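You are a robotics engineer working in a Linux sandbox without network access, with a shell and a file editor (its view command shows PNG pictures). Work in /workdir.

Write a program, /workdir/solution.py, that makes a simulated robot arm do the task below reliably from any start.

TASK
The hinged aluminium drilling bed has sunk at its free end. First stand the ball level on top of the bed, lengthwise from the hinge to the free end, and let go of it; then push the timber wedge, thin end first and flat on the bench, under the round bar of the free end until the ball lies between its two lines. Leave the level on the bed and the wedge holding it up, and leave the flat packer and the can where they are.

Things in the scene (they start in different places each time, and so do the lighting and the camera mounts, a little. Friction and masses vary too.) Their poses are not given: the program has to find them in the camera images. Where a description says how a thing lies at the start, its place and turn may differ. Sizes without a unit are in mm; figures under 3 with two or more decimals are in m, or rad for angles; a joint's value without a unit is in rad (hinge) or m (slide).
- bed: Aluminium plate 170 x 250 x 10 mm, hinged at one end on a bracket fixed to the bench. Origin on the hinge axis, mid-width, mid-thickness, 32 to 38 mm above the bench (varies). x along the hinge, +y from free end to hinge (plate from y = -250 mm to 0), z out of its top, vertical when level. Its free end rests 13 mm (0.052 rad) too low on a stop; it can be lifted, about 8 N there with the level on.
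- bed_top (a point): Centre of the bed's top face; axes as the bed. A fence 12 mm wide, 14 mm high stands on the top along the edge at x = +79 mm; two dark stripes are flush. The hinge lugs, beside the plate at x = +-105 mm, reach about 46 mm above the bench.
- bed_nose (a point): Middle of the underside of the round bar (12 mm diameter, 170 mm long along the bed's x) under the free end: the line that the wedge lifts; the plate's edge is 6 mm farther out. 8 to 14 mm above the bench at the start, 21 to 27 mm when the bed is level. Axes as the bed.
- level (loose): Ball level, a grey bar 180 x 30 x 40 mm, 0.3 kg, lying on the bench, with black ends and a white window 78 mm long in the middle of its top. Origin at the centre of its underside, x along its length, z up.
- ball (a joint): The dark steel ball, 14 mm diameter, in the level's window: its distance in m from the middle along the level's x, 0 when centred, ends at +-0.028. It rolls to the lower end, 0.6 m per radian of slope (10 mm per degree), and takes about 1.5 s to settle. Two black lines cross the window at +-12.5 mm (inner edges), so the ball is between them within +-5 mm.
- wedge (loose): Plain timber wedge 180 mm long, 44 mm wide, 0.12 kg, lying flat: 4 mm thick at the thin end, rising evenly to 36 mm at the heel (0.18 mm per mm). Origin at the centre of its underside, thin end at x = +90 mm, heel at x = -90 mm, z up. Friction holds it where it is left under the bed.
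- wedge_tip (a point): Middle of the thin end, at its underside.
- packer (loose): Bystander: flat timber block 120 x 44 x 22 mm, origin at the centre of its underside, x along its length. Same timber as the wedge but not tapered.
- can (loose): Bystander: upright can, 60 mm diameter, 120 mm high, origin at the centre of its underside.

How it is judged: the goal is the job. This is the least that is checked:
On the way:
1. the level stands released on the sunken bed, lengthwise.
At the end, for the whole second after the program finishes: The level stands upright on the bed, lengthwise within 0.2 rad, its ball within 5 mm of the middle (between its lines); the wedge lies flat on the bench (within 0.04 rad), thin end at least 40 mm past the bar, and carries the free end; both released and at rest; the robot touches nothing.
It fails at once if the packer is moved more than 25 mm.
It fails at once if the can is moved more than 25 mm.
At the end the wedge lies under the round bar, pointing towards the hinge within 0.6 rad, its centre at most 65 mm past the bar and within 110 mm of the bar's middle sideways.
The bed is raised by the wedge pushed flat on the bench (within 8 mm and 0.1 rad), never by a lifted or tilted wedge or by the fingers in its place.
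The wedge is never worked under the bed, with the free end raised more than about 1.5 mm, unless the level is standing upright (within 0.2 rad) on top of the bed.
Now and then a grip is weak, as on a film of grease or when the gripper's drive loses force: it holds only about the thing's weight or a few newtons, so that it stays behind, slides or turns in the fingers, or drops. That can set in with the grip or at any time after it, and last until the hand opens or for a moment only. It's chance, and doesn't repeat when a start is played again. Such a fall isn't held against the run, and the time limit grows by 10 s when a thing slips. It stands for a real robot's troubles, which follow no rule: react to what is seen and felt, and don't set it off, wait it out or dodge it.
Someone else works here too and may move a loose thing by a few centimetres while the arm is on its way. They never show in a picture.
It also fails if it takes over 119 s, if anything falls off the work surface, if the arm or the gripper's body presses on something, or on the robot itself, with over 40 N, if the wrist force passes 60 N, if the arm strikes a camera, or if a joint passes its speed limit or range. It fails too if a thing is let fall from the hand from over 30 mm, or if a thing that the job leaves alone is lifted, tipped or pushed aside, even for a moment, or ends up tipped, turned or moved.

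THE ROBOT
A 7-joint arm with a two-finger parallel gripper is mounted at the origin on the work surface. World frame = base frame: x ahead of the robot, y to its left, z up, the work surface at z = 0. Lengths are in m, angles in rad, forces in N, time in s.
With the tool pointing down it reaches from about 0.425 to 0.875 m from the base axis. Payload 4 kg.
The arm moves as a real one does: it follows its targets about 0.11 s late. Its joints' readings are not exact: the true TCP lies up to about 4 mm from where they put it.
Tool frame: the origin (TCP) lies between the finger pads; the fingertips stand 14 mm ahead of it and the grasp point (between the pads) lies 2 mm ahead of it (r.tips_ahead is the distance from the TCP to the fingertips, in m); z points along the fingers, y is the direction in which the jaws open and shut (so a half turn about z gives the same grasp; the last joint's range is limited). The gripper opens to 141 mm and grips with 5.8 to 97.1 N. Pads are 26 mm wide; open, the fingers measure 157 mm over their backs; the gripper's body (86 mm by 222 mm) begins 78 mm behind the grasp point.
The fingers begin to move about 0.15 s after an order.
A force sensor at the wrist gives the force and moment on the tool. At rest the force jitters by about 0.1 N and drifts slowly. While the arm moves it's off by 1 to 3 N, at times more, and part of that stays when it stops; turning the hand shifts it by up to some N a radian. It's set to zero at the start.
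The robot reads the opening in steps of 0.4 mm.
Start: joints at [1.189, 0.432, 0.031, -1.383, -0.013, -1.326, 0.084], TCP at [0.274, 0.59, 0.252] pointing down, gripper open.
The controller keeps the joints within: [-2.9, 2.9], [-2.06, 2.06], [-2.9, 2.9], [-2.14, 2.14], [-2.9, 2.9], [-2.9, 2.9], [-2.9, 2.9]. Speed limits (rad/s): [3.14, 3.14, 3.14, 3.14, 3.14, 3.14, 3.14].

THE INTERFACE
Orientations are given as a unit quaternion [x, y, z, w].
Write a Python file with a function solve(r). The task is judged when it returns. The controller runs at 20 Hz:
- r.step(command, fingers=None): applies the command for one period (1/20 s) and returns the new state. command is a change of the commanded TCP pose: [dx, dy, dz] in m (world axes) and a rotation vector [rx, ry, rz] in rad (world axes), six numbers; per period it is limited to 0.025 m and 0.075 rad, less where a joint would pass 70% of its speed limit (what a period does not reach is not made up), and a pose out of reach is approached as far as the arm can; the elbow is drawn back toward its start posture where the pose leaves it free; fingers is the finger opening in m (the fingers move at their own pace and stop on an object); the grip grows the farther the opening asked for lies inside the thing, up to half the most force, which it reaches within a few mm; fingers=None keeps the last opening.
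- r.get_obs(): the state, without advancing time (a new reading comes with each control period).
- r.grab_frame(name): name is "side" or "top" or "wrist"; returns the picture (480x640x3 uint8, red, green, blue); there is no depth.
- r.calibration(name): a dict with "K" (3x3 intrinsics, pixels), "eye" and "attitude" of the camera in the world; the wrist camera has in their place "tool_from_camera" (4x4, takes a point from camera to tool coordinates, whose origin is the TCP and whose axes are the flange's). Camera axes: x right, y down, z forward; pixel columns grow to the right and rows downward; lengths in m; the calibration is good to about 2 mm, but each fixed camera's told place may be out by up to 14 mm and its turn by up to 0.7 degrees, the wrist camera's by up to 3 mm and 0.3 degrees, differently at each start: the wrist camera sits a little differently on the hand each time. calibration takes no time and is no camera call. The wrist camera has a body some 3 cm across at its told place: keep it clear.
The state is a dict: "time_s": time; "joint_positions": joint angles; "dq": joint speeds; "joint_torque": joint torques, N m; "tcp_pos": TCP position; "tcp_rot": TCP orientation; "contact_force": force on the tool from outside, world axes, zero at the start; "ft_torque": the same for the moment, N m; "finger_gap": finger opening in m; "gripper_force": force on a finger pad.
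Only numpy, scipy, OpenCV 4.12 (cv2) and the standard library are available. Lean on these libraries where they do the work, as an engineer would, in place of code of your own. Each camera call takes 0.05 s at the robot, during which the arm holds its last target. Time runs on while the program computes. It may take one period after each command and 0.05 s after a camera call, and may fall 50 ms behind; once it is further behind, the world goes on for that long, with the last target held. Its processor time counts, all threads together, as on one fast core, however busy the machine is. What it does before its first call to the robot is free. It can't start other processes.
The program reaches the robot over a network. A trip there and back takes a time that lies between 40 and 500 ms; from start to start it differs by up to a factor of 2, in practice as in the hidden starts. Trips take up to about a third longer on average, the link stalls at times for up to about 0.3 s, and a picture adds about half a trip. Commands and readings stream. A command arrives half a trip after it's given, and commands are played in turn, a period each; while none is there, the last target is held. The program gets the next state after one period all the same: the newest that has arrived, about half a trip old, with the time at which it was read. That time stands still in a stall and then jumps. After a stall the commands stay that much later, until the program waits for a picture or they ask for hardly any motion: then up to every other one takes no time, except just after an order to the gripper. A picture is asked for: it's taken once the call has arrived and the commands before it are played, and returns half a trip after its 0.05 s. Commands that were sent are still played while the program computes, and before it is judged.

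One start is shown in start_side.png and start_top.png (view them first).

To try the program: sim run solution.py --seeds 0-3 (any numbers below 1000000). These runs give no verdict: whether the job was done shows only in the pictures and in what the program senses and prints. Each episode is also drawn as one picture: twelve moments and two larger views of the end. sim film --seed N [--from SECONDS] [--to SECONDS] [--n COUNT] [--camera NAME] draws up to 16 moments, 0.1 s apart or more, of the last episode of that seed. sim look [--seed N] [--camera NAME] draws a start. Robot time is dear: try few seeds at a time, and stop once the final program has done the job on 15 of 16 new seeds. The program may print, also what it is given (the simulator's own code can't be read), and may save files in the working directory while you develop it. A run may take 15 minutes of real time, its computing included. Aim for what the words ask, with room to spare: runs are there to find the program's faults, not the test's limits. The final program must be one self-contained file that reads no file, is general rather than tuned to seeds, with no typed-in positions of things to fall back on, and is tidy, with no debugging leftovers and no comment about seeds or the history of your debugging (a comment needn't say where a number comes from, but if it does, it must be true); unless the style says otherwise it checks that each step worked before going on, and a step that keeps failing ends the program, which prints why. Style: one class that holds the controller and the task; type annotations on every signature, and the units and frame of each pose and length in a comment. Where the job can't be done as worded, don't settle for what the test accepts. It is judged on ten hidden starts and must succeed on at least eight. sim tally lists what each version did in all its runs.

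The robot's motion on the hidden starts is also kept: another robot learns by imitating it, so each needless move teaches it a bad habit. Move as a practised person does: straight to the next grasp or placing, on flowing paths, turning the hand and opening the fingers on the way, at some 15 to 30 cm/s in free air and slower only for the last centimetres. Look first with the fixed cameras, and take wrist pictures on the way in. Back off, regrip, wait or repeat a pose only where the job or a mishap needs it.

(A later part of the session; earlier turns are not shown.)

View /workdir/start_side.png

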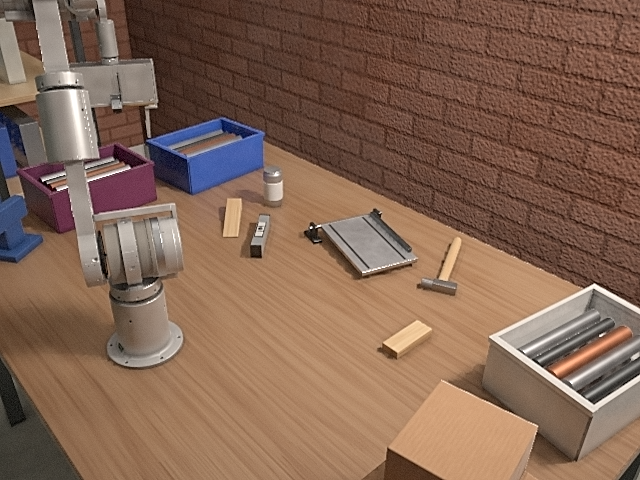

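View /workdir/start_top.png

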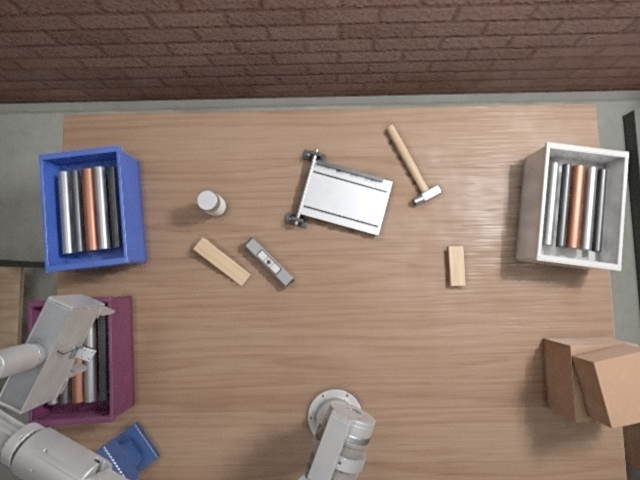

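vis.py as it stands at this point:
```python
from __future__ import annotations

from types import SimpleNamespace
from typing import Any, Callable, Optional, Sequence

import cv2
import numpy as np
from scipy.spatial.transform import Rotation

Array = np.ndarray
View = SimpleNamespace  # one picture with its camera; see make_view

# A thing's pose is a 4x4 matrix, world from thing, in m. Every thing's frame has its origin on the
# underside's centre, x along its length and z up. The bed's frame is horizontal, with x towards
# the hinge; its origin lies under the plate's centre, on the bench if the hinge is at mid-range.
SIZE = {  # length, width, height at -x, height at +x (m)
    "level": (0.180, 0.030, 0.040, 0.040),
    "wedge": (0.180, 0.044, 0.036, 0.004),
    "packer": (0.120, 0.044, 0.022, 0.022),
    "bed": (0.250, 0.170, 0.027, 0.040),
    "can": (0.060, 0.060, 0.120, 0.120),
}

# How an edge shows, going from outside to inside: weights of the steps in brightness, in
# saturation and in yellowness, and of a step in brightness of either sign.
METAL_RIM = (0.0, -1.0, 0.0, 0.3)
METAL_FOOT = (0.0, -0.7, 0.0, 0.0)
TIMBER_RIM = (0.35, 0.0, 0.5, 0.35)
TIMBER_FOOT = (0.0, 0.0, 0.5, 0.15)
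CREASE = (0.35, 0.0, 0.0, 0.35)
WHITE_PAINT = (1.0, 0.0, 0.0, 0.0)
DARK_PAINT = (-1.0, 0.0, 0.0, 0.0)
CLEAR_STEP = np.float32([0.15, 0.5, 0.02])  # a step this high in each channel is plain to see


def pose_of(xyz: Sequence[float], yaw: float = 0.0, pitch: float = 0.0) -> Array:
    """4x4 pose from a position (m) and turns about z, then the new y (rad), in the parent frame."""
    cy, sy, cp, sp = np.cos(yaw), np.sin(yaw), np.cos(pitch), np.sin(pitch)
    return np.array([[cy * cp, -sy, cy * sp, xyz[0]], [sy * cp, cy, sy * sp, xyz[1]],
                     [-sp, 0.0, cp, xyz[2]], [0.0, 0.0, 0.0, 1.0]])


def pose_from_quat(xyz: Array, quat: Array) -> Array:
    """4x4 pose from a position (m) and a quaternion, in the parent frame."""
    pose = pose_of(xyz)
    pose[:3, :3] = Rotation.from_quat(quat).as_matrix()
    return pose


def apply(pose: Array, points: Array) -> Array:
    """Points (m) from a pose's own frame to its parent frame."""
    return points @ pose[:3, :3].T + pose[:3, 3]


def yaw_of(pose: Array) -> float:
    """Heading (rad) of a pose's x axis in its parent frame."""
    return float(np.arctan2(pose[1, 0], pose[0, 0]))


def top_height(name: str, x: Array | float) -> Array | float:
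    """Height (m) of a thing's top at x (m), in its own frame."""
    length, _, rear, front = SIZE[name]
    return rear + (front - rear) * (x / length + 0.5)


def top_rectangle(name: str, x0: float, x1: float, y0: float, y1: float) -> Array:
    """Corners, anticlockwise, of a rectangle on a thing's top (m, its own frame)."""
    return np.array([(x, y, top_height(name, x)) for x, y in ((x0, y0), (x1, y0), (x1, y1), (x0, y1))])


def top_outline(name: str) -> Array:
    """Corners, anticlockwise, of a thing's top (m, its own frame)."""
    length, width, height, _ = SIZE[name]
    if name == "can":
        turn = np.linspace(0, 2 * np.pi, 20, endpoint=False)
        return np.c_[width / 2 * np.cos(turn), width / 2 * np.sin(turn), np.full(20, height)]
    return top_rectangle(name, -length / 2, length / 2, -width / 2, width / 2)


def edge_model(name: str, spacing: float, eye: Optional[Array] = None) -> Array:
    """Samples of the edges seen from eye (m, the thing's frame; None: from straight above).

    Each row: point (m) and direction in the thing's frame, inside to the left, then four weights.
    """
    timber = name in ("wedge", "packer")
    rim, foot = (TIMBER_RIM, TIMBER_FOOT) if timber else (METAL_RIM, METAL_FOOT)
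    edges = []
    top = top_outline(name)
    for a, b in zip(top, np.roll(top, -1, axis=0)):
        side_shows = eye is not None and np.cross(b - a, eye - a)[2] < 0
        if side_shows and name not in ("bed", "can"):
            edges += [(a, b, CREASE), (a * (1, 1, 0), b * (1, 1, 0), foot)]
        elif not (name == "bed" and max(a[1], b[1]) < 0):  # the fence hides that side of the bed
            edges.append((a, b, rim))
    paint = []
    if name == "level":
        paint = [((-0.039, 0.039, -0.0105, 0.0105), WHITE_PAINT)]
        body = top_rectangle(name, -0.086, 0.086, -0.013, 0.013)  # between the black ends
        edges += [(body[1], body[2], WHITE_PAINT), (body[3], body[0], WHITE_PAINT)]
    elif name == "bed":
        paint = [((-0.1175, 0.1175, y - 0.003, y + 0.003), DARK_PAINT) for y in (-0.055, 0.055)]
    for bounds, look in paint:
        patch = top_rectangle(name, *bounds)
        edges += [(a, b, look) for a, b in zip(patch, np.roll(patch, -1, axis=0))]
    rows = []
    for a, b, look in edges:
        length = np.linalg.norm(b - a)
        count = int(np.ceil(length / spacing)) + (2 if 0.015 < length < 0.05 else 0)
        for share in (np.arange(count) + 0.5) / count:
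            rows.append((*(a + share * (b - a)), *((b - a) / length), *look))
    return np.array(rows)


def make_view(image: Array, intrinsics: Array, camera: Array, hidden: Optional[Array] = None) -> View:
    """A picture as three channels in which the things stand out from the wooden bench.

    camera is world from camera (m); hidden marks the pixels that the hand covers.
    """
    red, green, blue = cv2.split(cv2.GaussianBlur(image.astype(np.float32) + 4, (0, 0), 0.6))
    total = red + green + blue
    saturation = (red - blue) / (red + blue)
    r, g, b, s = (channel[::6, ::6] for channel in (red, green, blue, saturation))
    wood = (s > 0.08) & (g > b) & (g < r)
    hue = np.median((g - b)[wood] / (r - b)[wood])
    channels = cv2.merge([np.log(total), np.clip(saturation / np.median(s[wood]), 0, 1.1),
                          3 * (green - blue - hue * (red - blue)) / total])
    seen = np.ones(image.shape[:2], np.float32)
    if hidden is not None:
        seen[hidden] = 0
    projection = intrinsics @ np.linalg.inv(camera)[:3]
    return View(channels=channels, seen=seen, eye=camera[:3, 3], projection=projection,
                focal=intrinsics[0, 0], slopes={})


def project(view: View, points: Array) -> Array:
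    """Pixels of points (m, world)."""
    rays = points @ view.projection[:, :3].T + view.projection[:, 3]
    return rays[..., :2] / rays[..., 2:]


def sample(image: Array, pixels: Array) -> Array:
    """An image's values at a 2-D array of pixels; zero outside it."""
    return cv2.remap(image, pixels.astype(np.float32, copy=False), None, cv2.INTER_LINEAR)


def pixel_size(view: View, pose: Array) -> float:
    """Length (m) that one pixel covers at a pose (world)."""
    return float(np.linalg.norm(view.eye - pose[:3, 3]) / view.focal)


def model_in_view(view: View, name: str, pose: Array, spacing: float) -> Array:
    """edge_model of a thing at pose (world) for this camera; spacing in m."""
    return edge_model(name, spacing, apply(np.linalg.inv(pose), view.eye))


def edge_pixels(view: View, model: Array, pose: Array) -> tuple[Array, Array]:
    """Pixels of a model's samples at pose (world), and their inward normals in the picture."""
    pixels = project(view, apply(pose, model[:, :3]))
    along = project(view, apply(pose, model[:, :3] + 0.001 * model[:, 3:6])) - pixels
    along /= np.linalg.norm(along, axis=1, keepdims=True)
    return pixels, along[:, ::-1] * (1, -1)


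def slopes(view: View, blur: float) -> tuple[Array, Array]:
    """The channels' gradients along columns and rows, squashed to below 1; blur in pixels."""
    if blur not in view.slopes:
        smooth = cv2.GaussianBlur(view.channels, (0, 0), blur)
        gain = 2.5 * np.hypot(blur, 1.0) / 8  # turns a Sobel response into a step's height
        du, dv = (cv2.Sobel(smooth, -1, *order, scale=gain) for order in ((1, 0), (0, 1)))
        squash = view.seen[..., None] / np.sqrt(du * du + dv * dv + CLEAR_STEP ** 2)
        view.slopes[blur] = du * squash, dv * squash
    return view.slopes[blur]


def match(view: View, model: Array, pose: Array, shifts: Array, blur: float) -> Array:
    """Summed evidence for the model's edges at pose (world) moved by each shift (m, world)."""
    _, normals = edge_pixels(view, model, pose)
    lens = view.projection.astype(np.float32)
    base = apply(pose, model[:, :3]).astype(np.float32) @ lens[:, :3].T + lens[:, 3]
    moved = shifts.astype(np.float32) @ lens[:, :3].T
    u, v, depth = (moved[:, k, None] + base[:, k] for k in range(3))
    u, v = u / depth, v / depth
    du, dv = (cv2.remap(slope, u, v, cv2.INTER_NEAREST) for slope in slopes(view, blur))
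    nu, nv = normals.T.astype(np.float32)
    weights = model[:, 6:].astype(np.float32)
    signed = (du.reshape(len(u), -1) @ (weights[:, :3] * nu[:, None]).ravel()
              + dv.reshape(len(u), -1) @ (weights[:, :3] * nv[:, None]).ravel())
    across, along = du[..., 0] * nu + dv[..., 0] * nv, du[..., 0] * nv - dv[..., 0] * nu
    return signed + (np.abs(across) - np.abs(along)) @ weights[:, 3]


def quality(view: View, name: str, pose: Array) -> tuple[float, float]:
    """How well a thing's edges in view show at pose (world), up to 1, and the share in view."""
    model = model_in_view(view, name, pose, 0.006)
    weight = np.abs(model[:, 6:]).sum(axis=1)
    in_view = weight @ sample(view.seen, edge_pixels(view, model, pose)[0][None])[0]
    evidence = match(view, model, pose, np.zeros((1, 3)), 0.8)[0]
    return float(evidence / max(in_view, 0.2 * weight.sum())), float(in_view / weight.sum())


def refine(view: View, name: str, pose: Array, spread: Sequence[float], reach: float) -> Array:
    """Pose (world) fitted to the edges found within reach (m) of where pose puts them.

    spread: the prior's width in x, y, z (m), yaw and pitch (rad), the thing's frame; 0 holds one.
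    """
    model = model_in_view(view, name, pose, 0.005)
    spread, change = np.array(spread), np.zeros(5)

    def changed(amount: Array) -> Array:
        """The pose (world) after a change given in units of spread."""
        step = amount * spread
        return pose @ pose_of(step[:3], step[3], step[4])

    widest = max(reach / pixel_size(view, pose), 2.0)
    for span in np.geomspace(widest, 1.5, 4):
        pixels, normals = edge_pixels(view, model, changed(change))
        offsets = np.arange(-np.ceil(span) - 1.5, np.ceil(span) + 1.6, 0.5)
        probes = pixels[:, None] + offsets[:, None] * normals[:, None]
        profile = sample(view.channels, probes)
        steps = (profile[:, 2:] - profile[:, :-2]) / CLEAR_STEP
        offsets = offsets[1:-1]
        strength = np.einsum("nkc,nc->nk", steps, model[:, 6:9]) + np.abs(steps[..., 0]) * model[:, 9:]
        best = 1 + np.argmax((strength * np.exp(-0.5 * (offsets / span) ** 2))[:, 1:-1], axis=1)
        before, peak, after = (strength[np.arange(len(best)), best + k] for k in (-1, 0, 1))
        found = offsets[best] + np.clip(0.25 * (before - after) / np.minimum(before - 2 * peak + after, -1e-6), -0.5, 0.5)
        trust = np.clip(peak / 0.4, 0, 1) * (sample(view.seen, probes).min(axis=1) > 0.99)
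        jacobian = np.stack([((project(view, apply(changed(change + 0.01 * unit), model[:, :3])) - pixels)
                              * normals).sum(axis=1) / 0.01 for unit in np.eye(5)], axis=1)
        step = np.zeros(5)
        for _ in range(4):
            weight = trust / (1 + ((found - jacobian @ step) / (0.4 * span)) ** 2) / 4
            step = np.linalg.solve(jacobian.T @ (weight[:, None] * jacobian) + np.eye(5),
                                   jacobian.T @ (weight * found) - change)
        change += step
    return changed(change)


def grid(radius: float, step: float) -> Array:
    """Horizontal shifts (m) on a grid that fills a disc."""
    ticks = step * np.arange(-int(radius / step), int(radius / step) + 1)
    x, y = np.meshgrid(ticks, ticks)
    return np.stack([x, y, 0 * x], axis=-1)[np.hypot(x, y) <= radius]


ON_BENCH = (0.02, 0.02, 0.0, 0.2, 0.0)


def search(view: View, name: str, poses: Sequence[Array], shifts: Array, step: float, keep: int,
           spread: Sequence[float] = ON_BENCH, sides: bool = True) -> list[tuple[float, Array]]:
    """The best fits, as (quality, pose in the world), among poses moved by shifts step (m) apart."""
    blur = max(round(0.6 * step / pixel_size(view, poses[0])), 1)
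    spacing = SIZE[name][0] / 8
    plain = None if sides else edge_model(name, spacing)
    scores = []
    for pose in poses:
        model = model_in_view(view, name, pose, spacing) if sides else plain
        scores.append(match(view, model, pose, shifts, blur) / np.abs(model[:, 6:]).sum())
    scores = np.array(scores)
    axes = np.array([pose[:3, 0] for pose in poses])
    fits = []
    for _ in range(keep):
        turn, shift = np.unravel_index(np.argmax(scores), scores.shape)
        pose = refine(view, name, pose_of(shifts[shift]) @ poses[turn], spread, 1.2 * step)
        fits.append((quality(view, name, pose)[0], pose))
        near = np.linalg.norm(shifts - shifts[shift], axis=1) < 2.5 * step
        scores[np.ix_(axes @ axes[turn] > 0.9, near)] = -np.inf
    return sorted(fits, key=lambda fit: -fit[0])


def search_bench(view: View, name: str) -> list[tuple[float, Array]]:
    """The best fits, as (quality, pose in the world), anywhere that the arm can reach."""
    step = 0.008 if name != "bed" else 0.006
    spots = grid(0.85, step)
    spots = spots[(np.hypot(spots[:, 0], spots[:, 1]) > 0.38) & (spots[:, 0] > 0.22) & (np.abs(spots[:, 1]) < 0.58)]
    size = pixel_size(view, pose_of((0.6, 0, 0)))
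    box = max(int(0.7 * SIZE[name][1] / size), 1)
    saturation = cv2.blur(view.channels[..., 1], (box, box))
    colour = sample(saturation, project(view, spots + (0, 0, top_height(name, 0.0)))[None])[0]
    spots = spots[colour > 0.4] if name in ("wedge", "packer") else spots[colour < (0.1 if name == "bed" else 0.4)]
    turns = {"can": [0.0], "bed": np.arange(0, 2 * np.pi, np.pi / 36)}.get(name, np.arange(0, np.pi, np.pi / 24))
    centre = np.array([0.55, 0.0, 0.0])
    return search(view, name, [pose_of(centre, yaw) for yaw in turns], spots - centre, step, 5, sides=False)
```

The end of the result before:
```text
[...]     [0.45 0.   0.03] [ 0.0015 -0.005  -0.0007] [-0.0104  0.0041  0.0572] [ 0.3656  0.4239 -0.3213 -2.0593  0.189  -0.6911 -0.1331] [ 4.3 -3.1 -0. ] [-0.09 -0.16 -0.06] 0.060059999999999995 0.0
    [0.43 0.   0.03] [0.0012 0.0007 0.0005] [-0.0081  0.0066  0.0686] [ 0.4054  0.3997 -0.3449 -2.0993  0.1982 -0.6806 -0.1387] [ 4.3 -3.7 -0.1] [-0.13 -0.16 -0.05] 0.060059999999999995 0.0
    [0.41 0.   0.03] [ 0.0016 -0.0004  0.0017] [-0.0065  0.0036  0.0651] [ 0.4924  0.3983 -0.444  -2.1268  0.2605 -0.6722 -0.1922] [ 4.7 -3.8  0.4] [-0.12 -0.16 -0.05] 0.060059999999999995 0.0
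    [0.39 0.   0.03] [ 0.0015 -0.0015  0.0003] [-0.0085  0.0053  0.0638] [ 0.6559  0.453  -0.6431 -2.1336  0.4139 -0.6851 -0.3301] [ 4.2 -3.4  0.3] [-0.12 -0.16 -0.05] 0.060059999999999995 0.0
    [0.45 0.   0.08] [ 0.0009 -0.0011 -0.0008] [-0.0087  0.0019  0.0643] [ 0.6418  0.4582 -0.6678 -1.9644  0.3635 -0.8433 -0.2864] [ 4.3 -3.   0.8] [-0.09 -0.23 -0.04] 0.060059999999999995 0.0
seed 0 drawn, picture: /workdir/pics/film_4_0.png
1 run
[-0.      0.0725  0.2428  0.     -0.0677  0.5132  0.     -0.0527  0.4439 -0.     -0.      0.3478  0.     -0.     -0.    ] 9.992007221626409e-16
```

```bash
cd /workdir; cat > ex3.py <<'E'
import numpy as np, cv2, pickle
from scipy.spatial.transform import Rotation as Rot
def solve(r):
    o=r.get_obs()
    cal={n:r.calibration(n) for n in('top','side','wrist')}
    S={'p':o['tcp_pos'].copy(),'R':Rot.from_quat(o['tcp_rot'])}
    pics=[]
    def st(p,R,f=None):
        o=r.step(np.r_[p-S['p'],(R*S['R'].inv()).as_rotvec()],f);S['p']=p;S['R']=R
    def down(y,p): return Rot.from_euler('ZYX',[y,p,np.pi])
    def go(p,y,pi,T,f=None):
        p0,R0=S['p'],S['R'];w=(down(y,pi)*R0.inv()).as_rotvec();n=int(T*20)
        for i in range(1,n+1):
            s=i/n;s=s*s*(3-2*s);st(p0+(np.array(p)-p0)*s,Rot.from_rotvec(w*s)*R0,f)
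        for i in range(5): st(S['p'],S['R'])
    def pic(n):
        im=r.grab_frame(n);pics.append((n,im,r.get_obs()))
    go([.55,0,.25],0,0,1.8,.1)
    go([.36,-.36,.2],-0.87,0,1.5);pic('side')
    go([.36,-.36,.2],0.7,0,1.7);pic('side')
    pickle.dump((cal,pics),open('/workdir/data/ex3.pkl','wb'))
E
sim run ex3.py --seeds 0; cat > t6.py <<'E'
import pickle,itertools
from vis import *
cal,pics=pickle.load(open('data/ex3.pkl','rb'));out=[]
for n,im,o in pics:
    c=cal[n];v=make_view(im,c['K'],pose_from_quat(c['eye'],c['attitude']));T=pose_from_quat(o['tcp_pos'],o['tcp_rot'])
    u=project(v,apply(T,np.array([[0,0,-.1]])))[0].astype(int)-(80,90)
    z=cv2.resize(im[u[1]:u[1]+180,u[0]:u[0]+160,::-1],None,fx=4,fy=4,interpolation=cv2.INTER_CUBIC);z2=z.copy()
    for lo,hi in [((-.043,-.111,-.16),(.043,.111,-.076)),((-.013,.05,-.076),(.013,.058,.014)),((-.013,-.058,-.076),(.013,-.05,.014)),((.06,0,-.198),(.09,.03,-.168))]:
        P=np.array(list(itertools.product(*zip(lo,hi))));q=((project(v,apply(T,P))-u+.5)*4).astype(int)
        for i in range(8):
            for b in(1,2,4): cv2.line(z2,tuple(q[i]),tuple(q[i^b]),(0,0,255))
    out.append(np.vstack([z,z2]))
cv2.imwrite('m.png',np.hstack(out))
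E
python3 t6.py
```

View /workdir/m.png

```text
seed 0: ran (7.72 s)
  peaks (forces smoothed over 0.04 s; joint_speed as a share of its limit): {'wrist_N': 2.92, 'joint_speed': 0.41}
seed 0 drawn, picture: /workdir/pics/film_5_0.png
1 run
```

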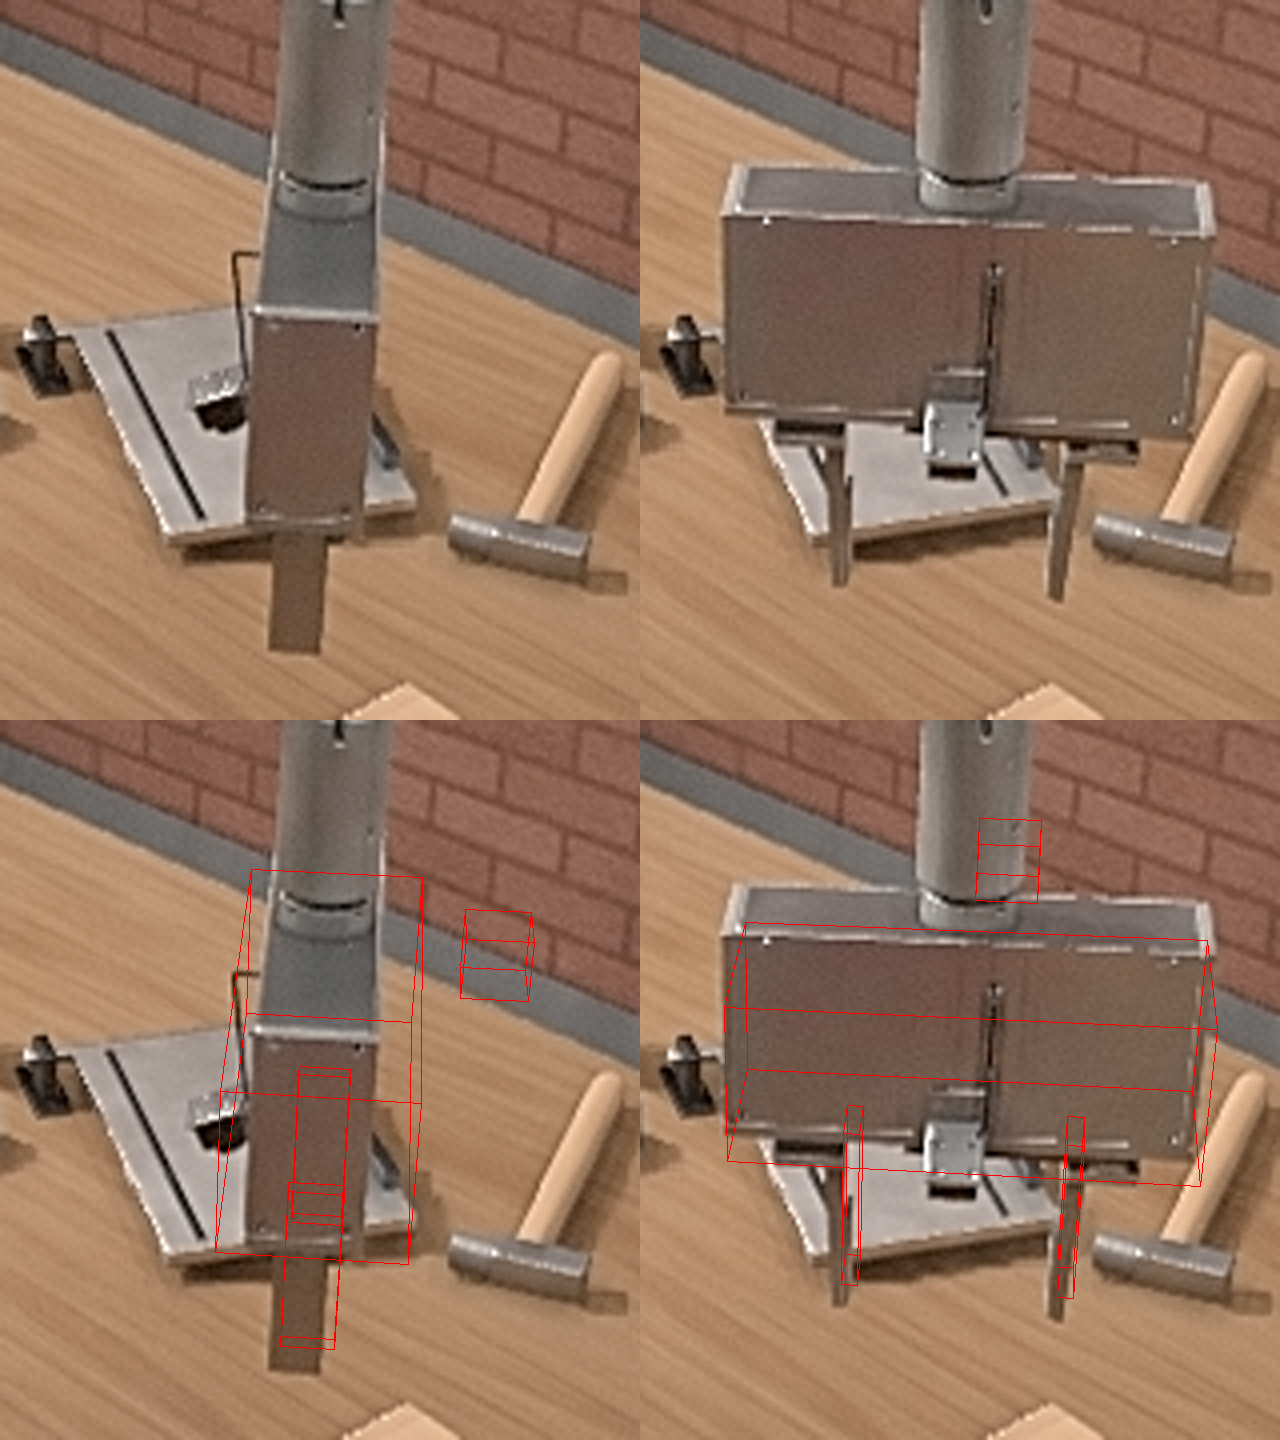

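```bash
cd /workdir; cat > solution.py <<'E'
"""Stand the ball level on the sunken drilling bed, then wedge the bed up until the ball is centred.

Things are found by fitting their edges to the pictures: first in the fixed cameras, then from the
wrist on the way in. Grasps, routes and the wedge's lane are chosen for clearance. The wedge is
pushed in two strokes: one that is short for any bed height, and one that the ball dictates.

Units are m, rad, N and s. The world frame is the robot's base frame, with the bench at z = 0.
A pose is a 4x4 matrix, parent from child. The hand frame is the tool frame turned half a turn
about x, so that its z points from the TCP up to the wrist. A hand state is the array
(x, y, z, yaw, pitch) of the hand frame in the world.
"""
from __future__ import annotations

from itertools import product
from types import SimpleNamespace
from typing import Any, Callable, Optional, Sequence

import cv2
import numpy as np
from scipy.ndimage import convolve1d, gaussian_filter1d
from scipy.spatial.transform import Rotation

Array = np.ndarray
View = SimpleNamespace  # one picture with its camera; see make_view
Fit = tuple[float, Array]  # quality up to 1, and pose in the world

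# ---------------------------------------------------------------------------------------- things
# A thing's frame has its origin at the centre of its underside, x along its length and z up.
# The bed's frame is horizontal, with x towards the hinge; its origin is under the plate's centre,
# on the bench when the hinge height is in the middle of its range.
SIZE = {  # length, width, height at -x, height at +x (m, own frame)
    "level": (0.180, 0.030, 0.040, 0.040),
    "wedge": (0.180, 0.044, 0.036, 0.004),
    "packer": (0.120, 0.044, 0.022, 0.022),
    "bed": (0.250, 0.170, 0.027, 0.040),
    "can": (0.060, 0.060, 0.120, 0.120),
}
BED_SAG = 0.052  # rad
BAR_X = -0.119  # the round bar (m, bed frame)
BED_FITTINGS = (  # fence, hinge rod and lugs: x0, x1, y0, y1, top (m, bed frame)
    (-0.097, 0.118, -0.085, -0.073, 0.054),
    (0.119, 0.131, -0.120, 0.120, 0.042),
    (0.092, 0.158, -0.120, -0.090, 0.047),
    (0.092, 0.158, 0.090, 0.120, 0.047),
)
PUSH_PER_BALL = 0.244 / (0.6 * 0.178)  # m of wedge travel per m of ball travel
FIRST_DEPTH = 0.086  # tip past the bar after the first stroke (m); the lowest bed needs 0.095
FULL_DEPTH = 0.130  # tip past the bar that the highest bed needs (m)
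BALL_AIM = 0.0015  # the pushing stops when the ball is this near the middle (m, level frame)
BALL_LIMIT = 0.003  # and the job is done if it is this near with the wedge let go (m, level frame)

# ----------------------------------------------------------------------------------------- robot
PERIOD = 0.05  # s
CRUISE, APPROACH, PUSH = 0.27, 0.15, 0.06  # speeds (m/s)
TURN_RATE = 1.2  # rad/s
WRIST_RANGE = 2.65  # usable yaw of the hand either side of its bearing from the base (rad)
SHOULDER = np.array([0.0, 0.0, 0.243])  # m, world
TCP_TO_WRIST = 0.348  # m, along the hand's z
WRIST_REACH = (0.445, 0.88)  # easy distances from shoulder to wrist (m)
HAND_FROM_TOOL = np.diag([1.0, -1.0, -1.0, 1.0])
BODY_BOXES = (  # gripper body, the boss on it, the camera: lower and upper corner (m, hand frame)
    ((-0.045, -0.111, 0.076), (0.035, 0.111, 0.210)),
    ((-0.064, -0.030, 0.076), (0.000, 0.030, 0.210)),
    ((0.055, -0.037, 0.163), (0.095, 0.003, 0.210)),
)
BODY_ROW = 360  # the gripper's body fills the wrist picture from this row down
MARGIN = 0.018  # clearance wanted from things (m)
PRESS = 4.0  # the wedge is pressed on the bench with this force (N)

# ---------------------------------------------------------------------------------------- vision
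# How an edge shows, going from outside to inside: weights of the steps in brightness, in
# saturation and in yellowness, and of a step in brightness of either sign.
METAL_RIM = (0.0, -0.7, 0.0, 0.4)
METAL_FOOT = (0.0, -0.5, 0.0, 0.0)
TIMBER_RIM = (0.35, 0.0, 0.5, 0.35)
TIMBER_FOOT = (0.0, 0.0, 0.5, 0.15)
CREASE = (0.35, 0.0, 0.0, 0.35)
WHITE_PAINT = (1.0, 0.0, 0.0, 0.0)
DARK_PAINT = (-1.0, 0.0, 0.0, 0.0)
CLEAR_STEP = np.float32([0.15, 0.5, 0.02])  # a step this high in each channel is plain to see
GOOD_FIT = {"level": 0.42, "wedge": 0.36, "packer": 0.36, "bed": 0.45, "can": 0.45}

# How far a fit may stray: x, y, z (m), yaw, pitch (rad), in the thing's frame; 0 holds it fixed.
FLAT = (0.02, 0.02, 0.0, 0.2, 0.0)
ANY_HEIGHT = (0.02, 0.02, 0.01, 0.2, 0.0)
ANY_SLOPE = (0.02, 0.02, 0.02, 0.2, 0.2)


def pose_of(xyz: Sequence[float], yaw: float = 0.0, pitch: float = 0.0) -> Array:
    """Pose from a position (m) and turns about z, then the new y (rad), in the parent frame."""
    cy, sy, cp, sp = np.cos(yaw), np.sin(yaw), np.cos(pitch), np.sin(pitch)
    return np.array([[cy * cp, -sy, cy * sp, xyz[0]], [sy * cp, cy, sy * sp, xyz[1]],
                     [-sp, 0.0, cp, xyz[2]], [0.0, 0.0, 0.0, 1.0]])


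HALF_TURN = pose_of((0, 0, 0), np.pi)


def pose_from_quat(xyz: Array, quat: Array) -> Array:
    """Pose from a position (m) and a quaternion, in the parent frame."""
    pose = pose_of(xyz)
    pose[:3, :3] = Rotation.from_quat(quat).as_matrix()
    return pose


def relative(frame: Array, pose: Array) -> Array:
    """A pose in another's frame (m); both are given in the same parent frame."""
    return np.linalg.inv(frame) @ pose


def apply(pose: Array, points: Array) -> Array:
    """Points (m) from a pose's own frame to its parent frame."""
    return points @ pose[:3, :3].T + pose[:3, 3]


def yaw_of(pose: Array) -> float:
    """Heading (rad) of a pose's x axis in its parent frame."""
    return float(np.arctan2(pose[1, 0], pose[0, 0]))


def pitch_of(pose: Array) -> float:
    """Dip (rad) of a pose's x axis in its parent frame."""
    return float(-np.arcsin(pose[2, 0]))


def state_of(hand: Array) -> Array:
    """Hand state of a hand pose (world), its yaw within half a turn of the bearing from the base."""
    bearing = np.arctan2(hand[1, 3], hand[0, 3])
    yaw = bearing + (yaw_of(hand) - bearing + np.pi) % (2 * np.pi) - np.pi
    return np.array([*hand[:3, 3], yaw, pitch_of(hand)])


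def hand_of(state: Array) -> Array:
    """Hand pose (world) of a hand state."""
    return pose_of(state[:3], state[3], state[4])


def top_height(name: str, x: Array | float) -> Array | float:
    """Height (m) of a thing's top at x (m), in its own frame."""
    length, _, rear, front = SIZE[name]
    return rear + (front - rear) * (x / length + 0.5)


def top_rectangle(name: str, x0: float, x1: float, y0: float, y1: float) -> Array:
    """Corners, anticlockwise, of a rectangle on a thing's top (m, own frame)."""
    return np.array([(x, y, top_height(name, x)) for x, y in ((x0, y0), (x1, y0), (x1, y1), (x0, y1))])


def top_outline(name: str) -> Array:
    """Corners, anticlockwise, of a thing's top (m, own frame)."""
    length, width, height, _ = SIZE[name]
    if name == "can":
        turn = np.linspace(0, 2 * np.pi, 20, endpoint=False)
        return np.c_[width / 2 * np.cos(turn), width / 2 * np.sin(turn), np.full(20, height)]
    return top_rectangle(name, -length / 2, length / 2, -width / 2, width / 2)


def corners(name: str) -> Array:
    """All corners of a thing, from its top down to the bench (m, own frame)."""
    return np.vstack([top_outline(name), top_outline(name) * (1, 1, 0)])


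def patch(x0: float, x1: float, y0: float, y1: float, z: float, step: float = 0.016) -> Array:
    """Points at most step apart that cover a horizontal rectangle (m, any frame)."""
    xs, ys = (np.linspace(a, b, int(np.ceil((b - a) / step)) + 1) for a, b in ((x0, x1), (y0, y1)))
    return np.array(list(product(xs, ys, [z])))


def top_points(name: str) -> Array:
    """Points that stand for a thing as an obstacle: they cover its top (m, own frame)."""
    if name == "can":
        return np.vstack([top_outline(name), top_outline(name)[::3] * (0.5, 0.5, 1)])
    length, width, _, _ = SIZE[name]
    points = patch(-length / 2, length / 2, -width / 2, width / 2, 0.0)
    points[:, 2] = top_height(name, points[:, 0])
    return np.vstack([points] + [patch(*part) for part in BED_FITTINGS if name == "bed"])


def grid(radius: float, step: float) -> Array:
    """Horizontal shifts (m, world) on a grid that fills a disc."""
    ticks = step * np.arange(-int(radius / step), int(radius / step) + 1)
    x, y = np.meshgrid(ticks, ticks)
    return np.stack([x, y, 0 * x], axis=-1)[np.hypot(x, y) <= radius]


def edge_model(name: str, spacing: float, eye: Optional[Array] = None) -> Array:
    """Samples, spacing (m) apart, of the edges seen from eye (m, own frame; None: from above).

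    Each row: point (m) and direction in the thing's frame, inside to the left, then four weights.
    """
    rim, foot = (TIMBER_RIM, TIMBER_FOOT) if name in ("wedge", "packer") else (METAL_RIM, METAL_FOOT)
    edges = []
    top = top_outline(name)
    for a, b in zip(top, np.roll(top, -1, axis=0)):
        side_shows = eye is not None and (b[0] - a[0]) * (eye[1] - a[1]) < (b[1] - a[1]) * (eye[0] - a[0])
        if side_shows and name not in ("bed", "can"):
            edges += [(a, b, CREASE), (a * (1, 1, 0), b * (1, 1, 0), foot)]
        elif not (name == "bed" and max(a[1], b[1]) < 0):  # the fence hides that side of the bed
            edges.append((a, b, rim))
    paint = []
    if name == "level":
        paint = [((-0.039, 0.039, -0.0105, 0.0105), WHITE_PAINT)]
        body = top_rectangle(name, -0.086, 0.086, -0.013, 0.013)  # between the black ends
        edges += [(body[1], body[2], WHITE_PAINT), (body[3], body[0], WHITE_PAINT)]
    elif name == "bed":
        paint = [((-0.1175, 0.1175, y - 0.003, y + 0.003), DARK_PAINT) for y in (-0.055, 0.055)]
    for bounds, look in paint:
        mark = top_rectangle(name, *bounds)
        edges += [(a, b, look) for a, b in zip(mark, np.roll(mark, -1, axis=0))]
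    rows = []
    for a, b, look in edges:
        length = np.linalg.norm(b - a)
        count = int(np.ceil(length / spacing)) + (2 if 0.015 < length < 0.05 else 0)  # ends count extra
        shares = (np.arange(count)[:, None] + 0.5) / count
        rows.append(np.hstack([a + shares * (b - a), np.tile((*((b - a) / length), *look), (count, 1))]))
    return np.vstack(rows)


def make_view(image: Array, intrinsics: Array, camera: Array) -> View:
    """A picture as brightness, saturation and yellowness; camera is its pose in the world (m).

    The wooden bench has saturation 1 and yellowness 0; metal is unsaturated, timber is yellower.
    """
    red, green, blue = cv2.split(cv2.GaussianBlur(image.astype(np.float32) + 4, (0, 0), 0.6))
    total = red + green + blue
    saturation = (red - blue) / (red + blue)
    r, g, b, s = (channel[::6, ::6] for channel in (red, green, blue, saturation))
    wood = (s > 0.1) & (g > b) & (g < r)
    hue = np.median((g - b)[wood] / (r - b)[wood])
    channels = cv2.merge([np.log(total), np.clip(saturation / np.median(s[wood]), 0, 1.1),
                          3 * (green - blue - hue * (red - blue)) / total])
    return View(channels=channels, seen=np.ones(image.shape[:2], np.float32), eye=camera[:3, 3],
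                projection=intrinsics @ np.linalg.inv(camera)[:3], focal=intrinsics[0, 0], slopes={})


def project(view: View, points: Array) -> Array:
    """Pixels of points (m, world)."""
    rays = points @ view.projection[:, :3].T + view.projection[:, 3]
    return rays[..., :2] / rays[..., 2:]


def without(view: View, solids: Sequence[Array]) -> View:
    """The view with convex solids, each given by its corners (m, world), blanked out."""
    seen = view.seen.copy()
    for solid in solids:
        hull = cv2.convexHull(project(view, solid).round().astype(np.int32))
        cv2.fillConvexPoly(seen, hull, 0)
        cv2.polylines(seen, [hull], True, 0, 7)
    return View(**{**vars(view), "seen": seen, "slopes": {}})


def sample(image: Array, pixels: Array) -> Array:
    """An image's values at a 2-D array of pixels; zero outside it."""
    return cv2.remap(image, pixels.astype(np.float32), None, cv2.INTER_LINEAR)


def pixel_size(view: View, pose: Array) -> float:
    """Length (m) that one pixel covers at a pose (world)."""
    return float(np.linalg.norm(view.eye - pose[:3, 3]) / view.focal)


def model_in_view(view: View, name: str, pose: Array, spacing: float) -> Array:
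    """The edge model of a thing at pose (world) for this camera; spacing in m."""
    return edge_model(name, spacing, apply(np.linalg.inv(pose), view.eye))


def edge_pixels(view: View, model: Array, pose: Array) -> tuple[Array, Array]:
    """Pixels of a model's samples at pose (world), and their inward normals in the picture."""
    pixels = project(view, apply(pose, model[:, :3]))
    along = project(view, apply(pose, model[:, :3] + 0.001 * model[:, 3:6])) - pixels
    along /= np.linalg.norm(along, axis=1, keepdims=True)
    return pixels, along[:, ::-1] * (1, -1)


def slopes(view: View, blur: float) -> tuple[Array, Array]:
    """The channels' gradients along columns and rows, squashed to below 1; blur in pixels."""
    if blur not in view.slopes:
        smooth = cv2.GaussianBlur(view.channels, (0, 0), blur)
        gain = 2.5 * np.hypot(blur, 1.0) / 8  # turns a Sobel response into a step's height
        du, dv = (cv2.Sobel(smooth, -1, *order, scale=gain) for order in ((1, 0), (0, 1)))
        floor = np.tile(CLEAR_STEP ** 2, (du.shape[1], 1))
        squash = cv2.merge([view.seen] * 3) / np.sqrt(du * du + dv * dv + floor)
        view.slopes[blur] = du * squash, dv * squash
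    return view.slopes[blur]


def match(view: View, model: Array, pose: Array, shifts: Array, blur: float) -> Array:
    """Evidence, up to 1, for a model's edges at pose (world) moved by each shift (m, world)."""
    nu, nv = edge_pixels(view, model, pose)[1].T.astype(np.float32)
    lens = view.projection.astype(np.float32)
    base = apply(pose, model[:, :3]).astype(np.float32) @ lens[:, :3].T + lens[:, 3]
    moved = shifts.astype(np.float32) @ lens[:, :3].T
    u, v, depth = (moved[:, k, None] + base[:, k] for k in range(3))
    u, v = u / depth, v / depth
    du, dv = (cv2.remap(slope, u, v, cv2.INTER_NEAREST) for slope in slopes(view, blur))
    weights = (model[:, 6:] / np.abs(model[:, 6:]).sum()).astype(np.float32)
    signed = (du.reshape(len(u), -1) @ (weights[:, :3] * nu[:, None]).ravel()
              + dv.reshape(len(u), -1) @ (weights[:, :3] * nv[:, None]).ravel())
    across, along = du[..., 0] * nu + dv[..., 0] * nv, du[..., 0] * nv - dv[..., 0] * nu
    return signed + (np.abs(across) - np.abs(along)) @ weights[:, 3]


def share_in_view(view: View, model: Array, pose: Array) -> float:
    """The share of a model's edges that the picture holds at pose (world)."""
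    seen = sample(view.seen, edge_pixels(view, model, pose)[0][None])[0]
    return float(np.average(seen, weights=np.abs(model[:, 6:]).sum(axis=1)))


def refine(view: View, name: str, pose: Array, spread: Sequence[float], reach: float) -> Fit:
    """Fit a thing to the edges found within reach (m) of where pose (world) puts them."""
    model = model_in_view(view, name, pose, 0.005)
    change = np.zeros(5)

    def changed(amount: Array) -> Array:
        """The pose (world) after a change given in units of spread."""
        step = amount * spread
        return pose @ pose_of(step[:3], step[3], step[4])

    for span in np.geomspace(max(reach / pixel_size(view, pose), 2.0), 1.5, 4):
        pixels, normals = edge_pixels(view, model, changed(change))
        offsets = np.arange(-np.ceil(span) - 1.5, np.ceil(span) + 1.6, 0.5)
        probes = pixels[:, None] + offsets[:, None] * normals[:, None]
        profile = sample(view.channels, probes)
        steps = (profile[:, 2:] - profile[:, :-2]) / CLEAR_STEP
        offsets = offsets[1:-1]
        strength = (steps @ model[:, 6:9, None])[..., 0] + np.abs(steps[..., 0]) * model[:, 9:]
        best = 1 + np.argmax((strength * np.exp(-0.5 * (offsets / span) ** 2))[:, 1:-1], axis=1)
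        before, peak, after = (strength[np.arange(len(best)), best + k] for k in (-1, 0, 1))
        bend = np.minimum(before - 2 * peak + after, -1e-6)
        found = offsets[best] + np.clip(0.25 * (before - after) / bend, -0.5, 0.5)
        trust = np.clip(peak / 0.4, 0, 1) * (sample(view.seen, probes).min(axis=1) > 0.99)
        nudged = [project(view, apply(changed(change + 0.01 * unit), model[:, :3])) for unit in np.eye(5)]
        jacobian = ((np.array(nudged) - pixels) * normals).sum(axis=2).T / 0.01
        update = np.zeros(5)
        for _ in range(4):  # least squares with Cauchy weights and spread as the prior
            weight = 0.25 * trust / (1 + ((found - jacobian @ update) / (0.4 * span)) ** 2)
            update = np.linalg.solve(jacobian.T @ (weight[:, None] * jacobian) + np.eye(5),
                                     jacobian.T @ (weight * found) - change)
        change += update
    pose = changed(change)
    evidence = match(view, model, pose, np.zeros((1, 3)), 1)[0]
    return float(evidence / max(share_in_view(view, model, pose), 0.2)), pose


def search(view: View, name: str, poses: Sequence[Array], shifts: Array, step: float,
           spread: Sequence[float] = FLAT, keep: int = 3, sides: bool = True) -> list[Fit]:
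    """The best fits, best first, near poses (world) moved by shifts (m, world) step (m) apart."""
    blur = max(round(0.6 * step / pixel_size(view, poses[0])), 1)
    spacing = SIZE[name][0] / 8
    plain = edge_model(name, spacing)
    scores = np.array([match(view, model_in_view(view, name, pose, spacing) if sides else plain,
                             pose, shifts, blur) for pose in poses])
    distance = (shifts ** 2).sum(axis=1)
    scores -= 0.02 * distance / max(distance.max(), 1e-9)  # among equals, the nearest
    axes = np.array([pose[:3, 0] for pose in poses])
    fits = []
    for _ in range(keep):
        turn, shift = np.unravel_index(np.argmax(scores), scores.shape)
        fits.append(refine(view, name, pose_of(shifts[shift]) @ poses[turn], spread, 1.2 * step))
        near = np.linalg.norm(shifts - shifts[shift], axis=1) < 2.5 * step
        scores[np.ix_(axes @ axes[turn] > 0.9, near)] = -np.inf
    return sorted(fits, key=lambda fit: -fit[0])


def turned(pose: Array, angles: Sequence[float]) -> list[Array]:
    """A pose (world) turned about its own z by each angle (rad)."""
    return [pose @ pose_of((0, 0, 0), angle) for angle in angles]


def search_bench(view: View, name: str) -> list[Fit]:
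    """The best fits of a thing anywhere on the bench in front of the robot."""
    step = 0.006 if name == "bed" else 0.008  # m
    spots = grid(0.85, step)  # m, world
    spots = spots[(np.hypot(spots[:, 0], spots[:, 1]) > 0.36) & (spots[:, 0] > 0.22) & (abs(spots[:, 1]) < 0.58)]
    centre = pose_of(spots.mean(axis=0))
    box = int(0.7 * SIZE[name][1] / pixel_size(view, centre))
    saturation = cv2.blur(view.channels[..., 1], (box, box))
    colour = sample(saturation, project(view, spots + (0, 0, top_height(name, 0.0)))[None])[0]
    spots = spots[colour > 0.4 if name in ("wedge", "packer") else colour < (0.15 if name == "bed" else 0.4)]
    if not len(spots):
        return [(0.0, centre)]
    turns = np.linspace(0, np.pi, {"can": 1, "bed": 36}.get(name, 24), endpoint=False)
    return search(view, name, turned(centre, turns), spots - centre[:3, 3], step, keep=6, sides=False)


def orient_bed(view: View, pose: Array) -> Fit:
    """The bed at pose (world) or turned end for end: the hinge is where the dark lugs are."""
    lugs = np.vstack([patch(0.105, 0.145, y - 0.005, y + 0.005, 0.03, 0.005) for y in (-0.105, 0.105)])
    pose = min(turned(pose, (0, np.pi)),
               key=lambda way: sample(view.channels, project(view, apply(way, lugs))[None])[..., :2].sum())
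    return refine(view, "bed", pose, FLAT, 0.008)


def orient_wedge(top: View, side: View, pose: Array) -> Array:
    """The wedge at pose (world) or turned end for end, whichever both fixed cameras show."""
    votes = []
    for way in turned(pose, (0, np.pi)):
        above, way = search(top, "wedge", [way], grid(0.016, 0.003), 0.003, keep=2)[0]
        aside, _ = search(side, "wedge", [way], grid(0.048, 0.004), 0.004, (0.02, 0.02, 0, 0.02, 0))[0]
        votes.append((above + 2 * aside, way))
    return max(votes, key=lambda vote: vote[0])[1]


def find_clutter(top: View, side: View, poses: dict[str, Array]) -> Array:
    """Points (m, world) on top of whatever else both fixed cameras see standing on the bench."""
    step = 0.006  # m
    x, y = np.meshgrid(np.arange(0.0, 0.9, step), np.arange(-0.9, 0.9, step))
    spots = np.stack([x, y, 0 * x], axis=-1)
    known = [apply(pose, corners(name)) for name, pose in poses.items()]
    known += [apply(poses["bed"], patch(*part, 1.0)) for part in BED_FITTINGS]
    taken = sample(without(top, known).seen, project(top, spots)) > 0.99
    for view, slack in ((top, 1), (side, 25)):  # slack, in pixels, allows for the cameras' errors
        foreign = (view.channels[..., 1] < 0.45) | (view.channels[..., 2] < -0.08)
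        foreign = cv2.dilate(foreign.astype(np.float32), np.ones((slack, slack)))
        taken &= sample(foreign, project(view, spots)) > 0.5
    taken = cv2.morphologyEx(taken.astype(np.uint8), cv2.MORPH_OPEN, np.ones((3, 3)))
    _, labels, stats, _ = cv2.connectedComponentsWithStats(taken)
    large = stats[labels, cv2.CC_STAT_AREA] * step ** 2 > 0.015  # m2: bins, not hand tools
    spots[..., 2] = np.where(large, 0.15, 0.04)
    row, column = np.indices(taken.shape)
    rim = (taken > cv2.erode(taken, np.ones((3, 3)))) & ((row + column) % 2 == 0)
    return spots[rim | ((taken > 0) & (row % 6 == 0) & (column % 6 == 0))]


def find_ball(view: View, level: Array) -> tuple[float, float]:
    """The ball's place along the x axis (m) of a level at a pose (world), and the match, up to 1."""
    step = 0.0005  # m
    x, y = np.arange(-0.044, 0.0441, step), np.linspace(-0.005, 0.005, 7)
    strip = np.stack(np.broadcast_arrays(x, y[:, None], 0.041), axis=-1)
    seen = np.exp(sample(view.channels[..., 0], project(view, apply(level, strip)))).mean(axis=0)
    places = np.arange(-0.029, 0.0291, step / 2)
    window = (np.abs(x) < 0.039) * (np.abs(np.abs(x) - 0.0134) > 0.0009)
    ball = (np.hypot(x - places[:, None, None], y[:, None]) < 0.0066).mean(axis=1)
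    drawn = gaussian_filter1d(window * (1 - ball), 0.9 * pixel_size(view, level) / step)
    slack = 3  # samples by which the level's own fit may be off
    scores = cv2.matchTemplate(drawn.astype(np.float32), seen[None, slack:-slack], cv2.TM_CCOEFF_NORMED)
    return float(places[np.argmax(scores.max(axis=1))]), float(scores.max())


# -------------------------------------------------------------------------------------- planning
def finger_boxes(inner: float, opening: float) -> list[Array]:
    """Boxes (m, hand frame) that the fingers sweep between two openings (m)."""
    box = np.array([(-0.013, inner / 2, -0.014), (0.013, opening / 2 + 0.010, 0.080)])
    return [box, np.sort(box * (1, -1, 1), axis=0)]


def thing_box(name: str) -> Array:
    """Box (m, own frame) round a thing, reaching up so that taller things' tops fall within it."""
    length, width, _, _ = SIZE[name]
    return np.array([(-length / 2, -width / 2, 0.0), (length / 2, width / 2, 0.2)])


def clearance(points: Array, frames: Array, boxes: Sequence[Any]) -> Array:
    """For each frame (pose, world), the least distance (m) from its boxes to points (m, world)."""
    origins = frames[:, :3, 3]
    near = (points[:, :2] > origins[:, :2].min(axis=0) - 0.22) & (points[:, :2] < origins[:, :2].max(axis=0) + 0.22)
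    offsets = (points[near.all(axis=1)].T - origins[..., None]).astype(np.float32)
    local = frames[:, :3, :3].transpose(0, 2, 1).astype(np.float32) @ offsets
    least = np.ones(len(frames))
    for lower, upper in np.float32(boxes)[..., None]:
        out = np.maximum(lower - local, local - upper)
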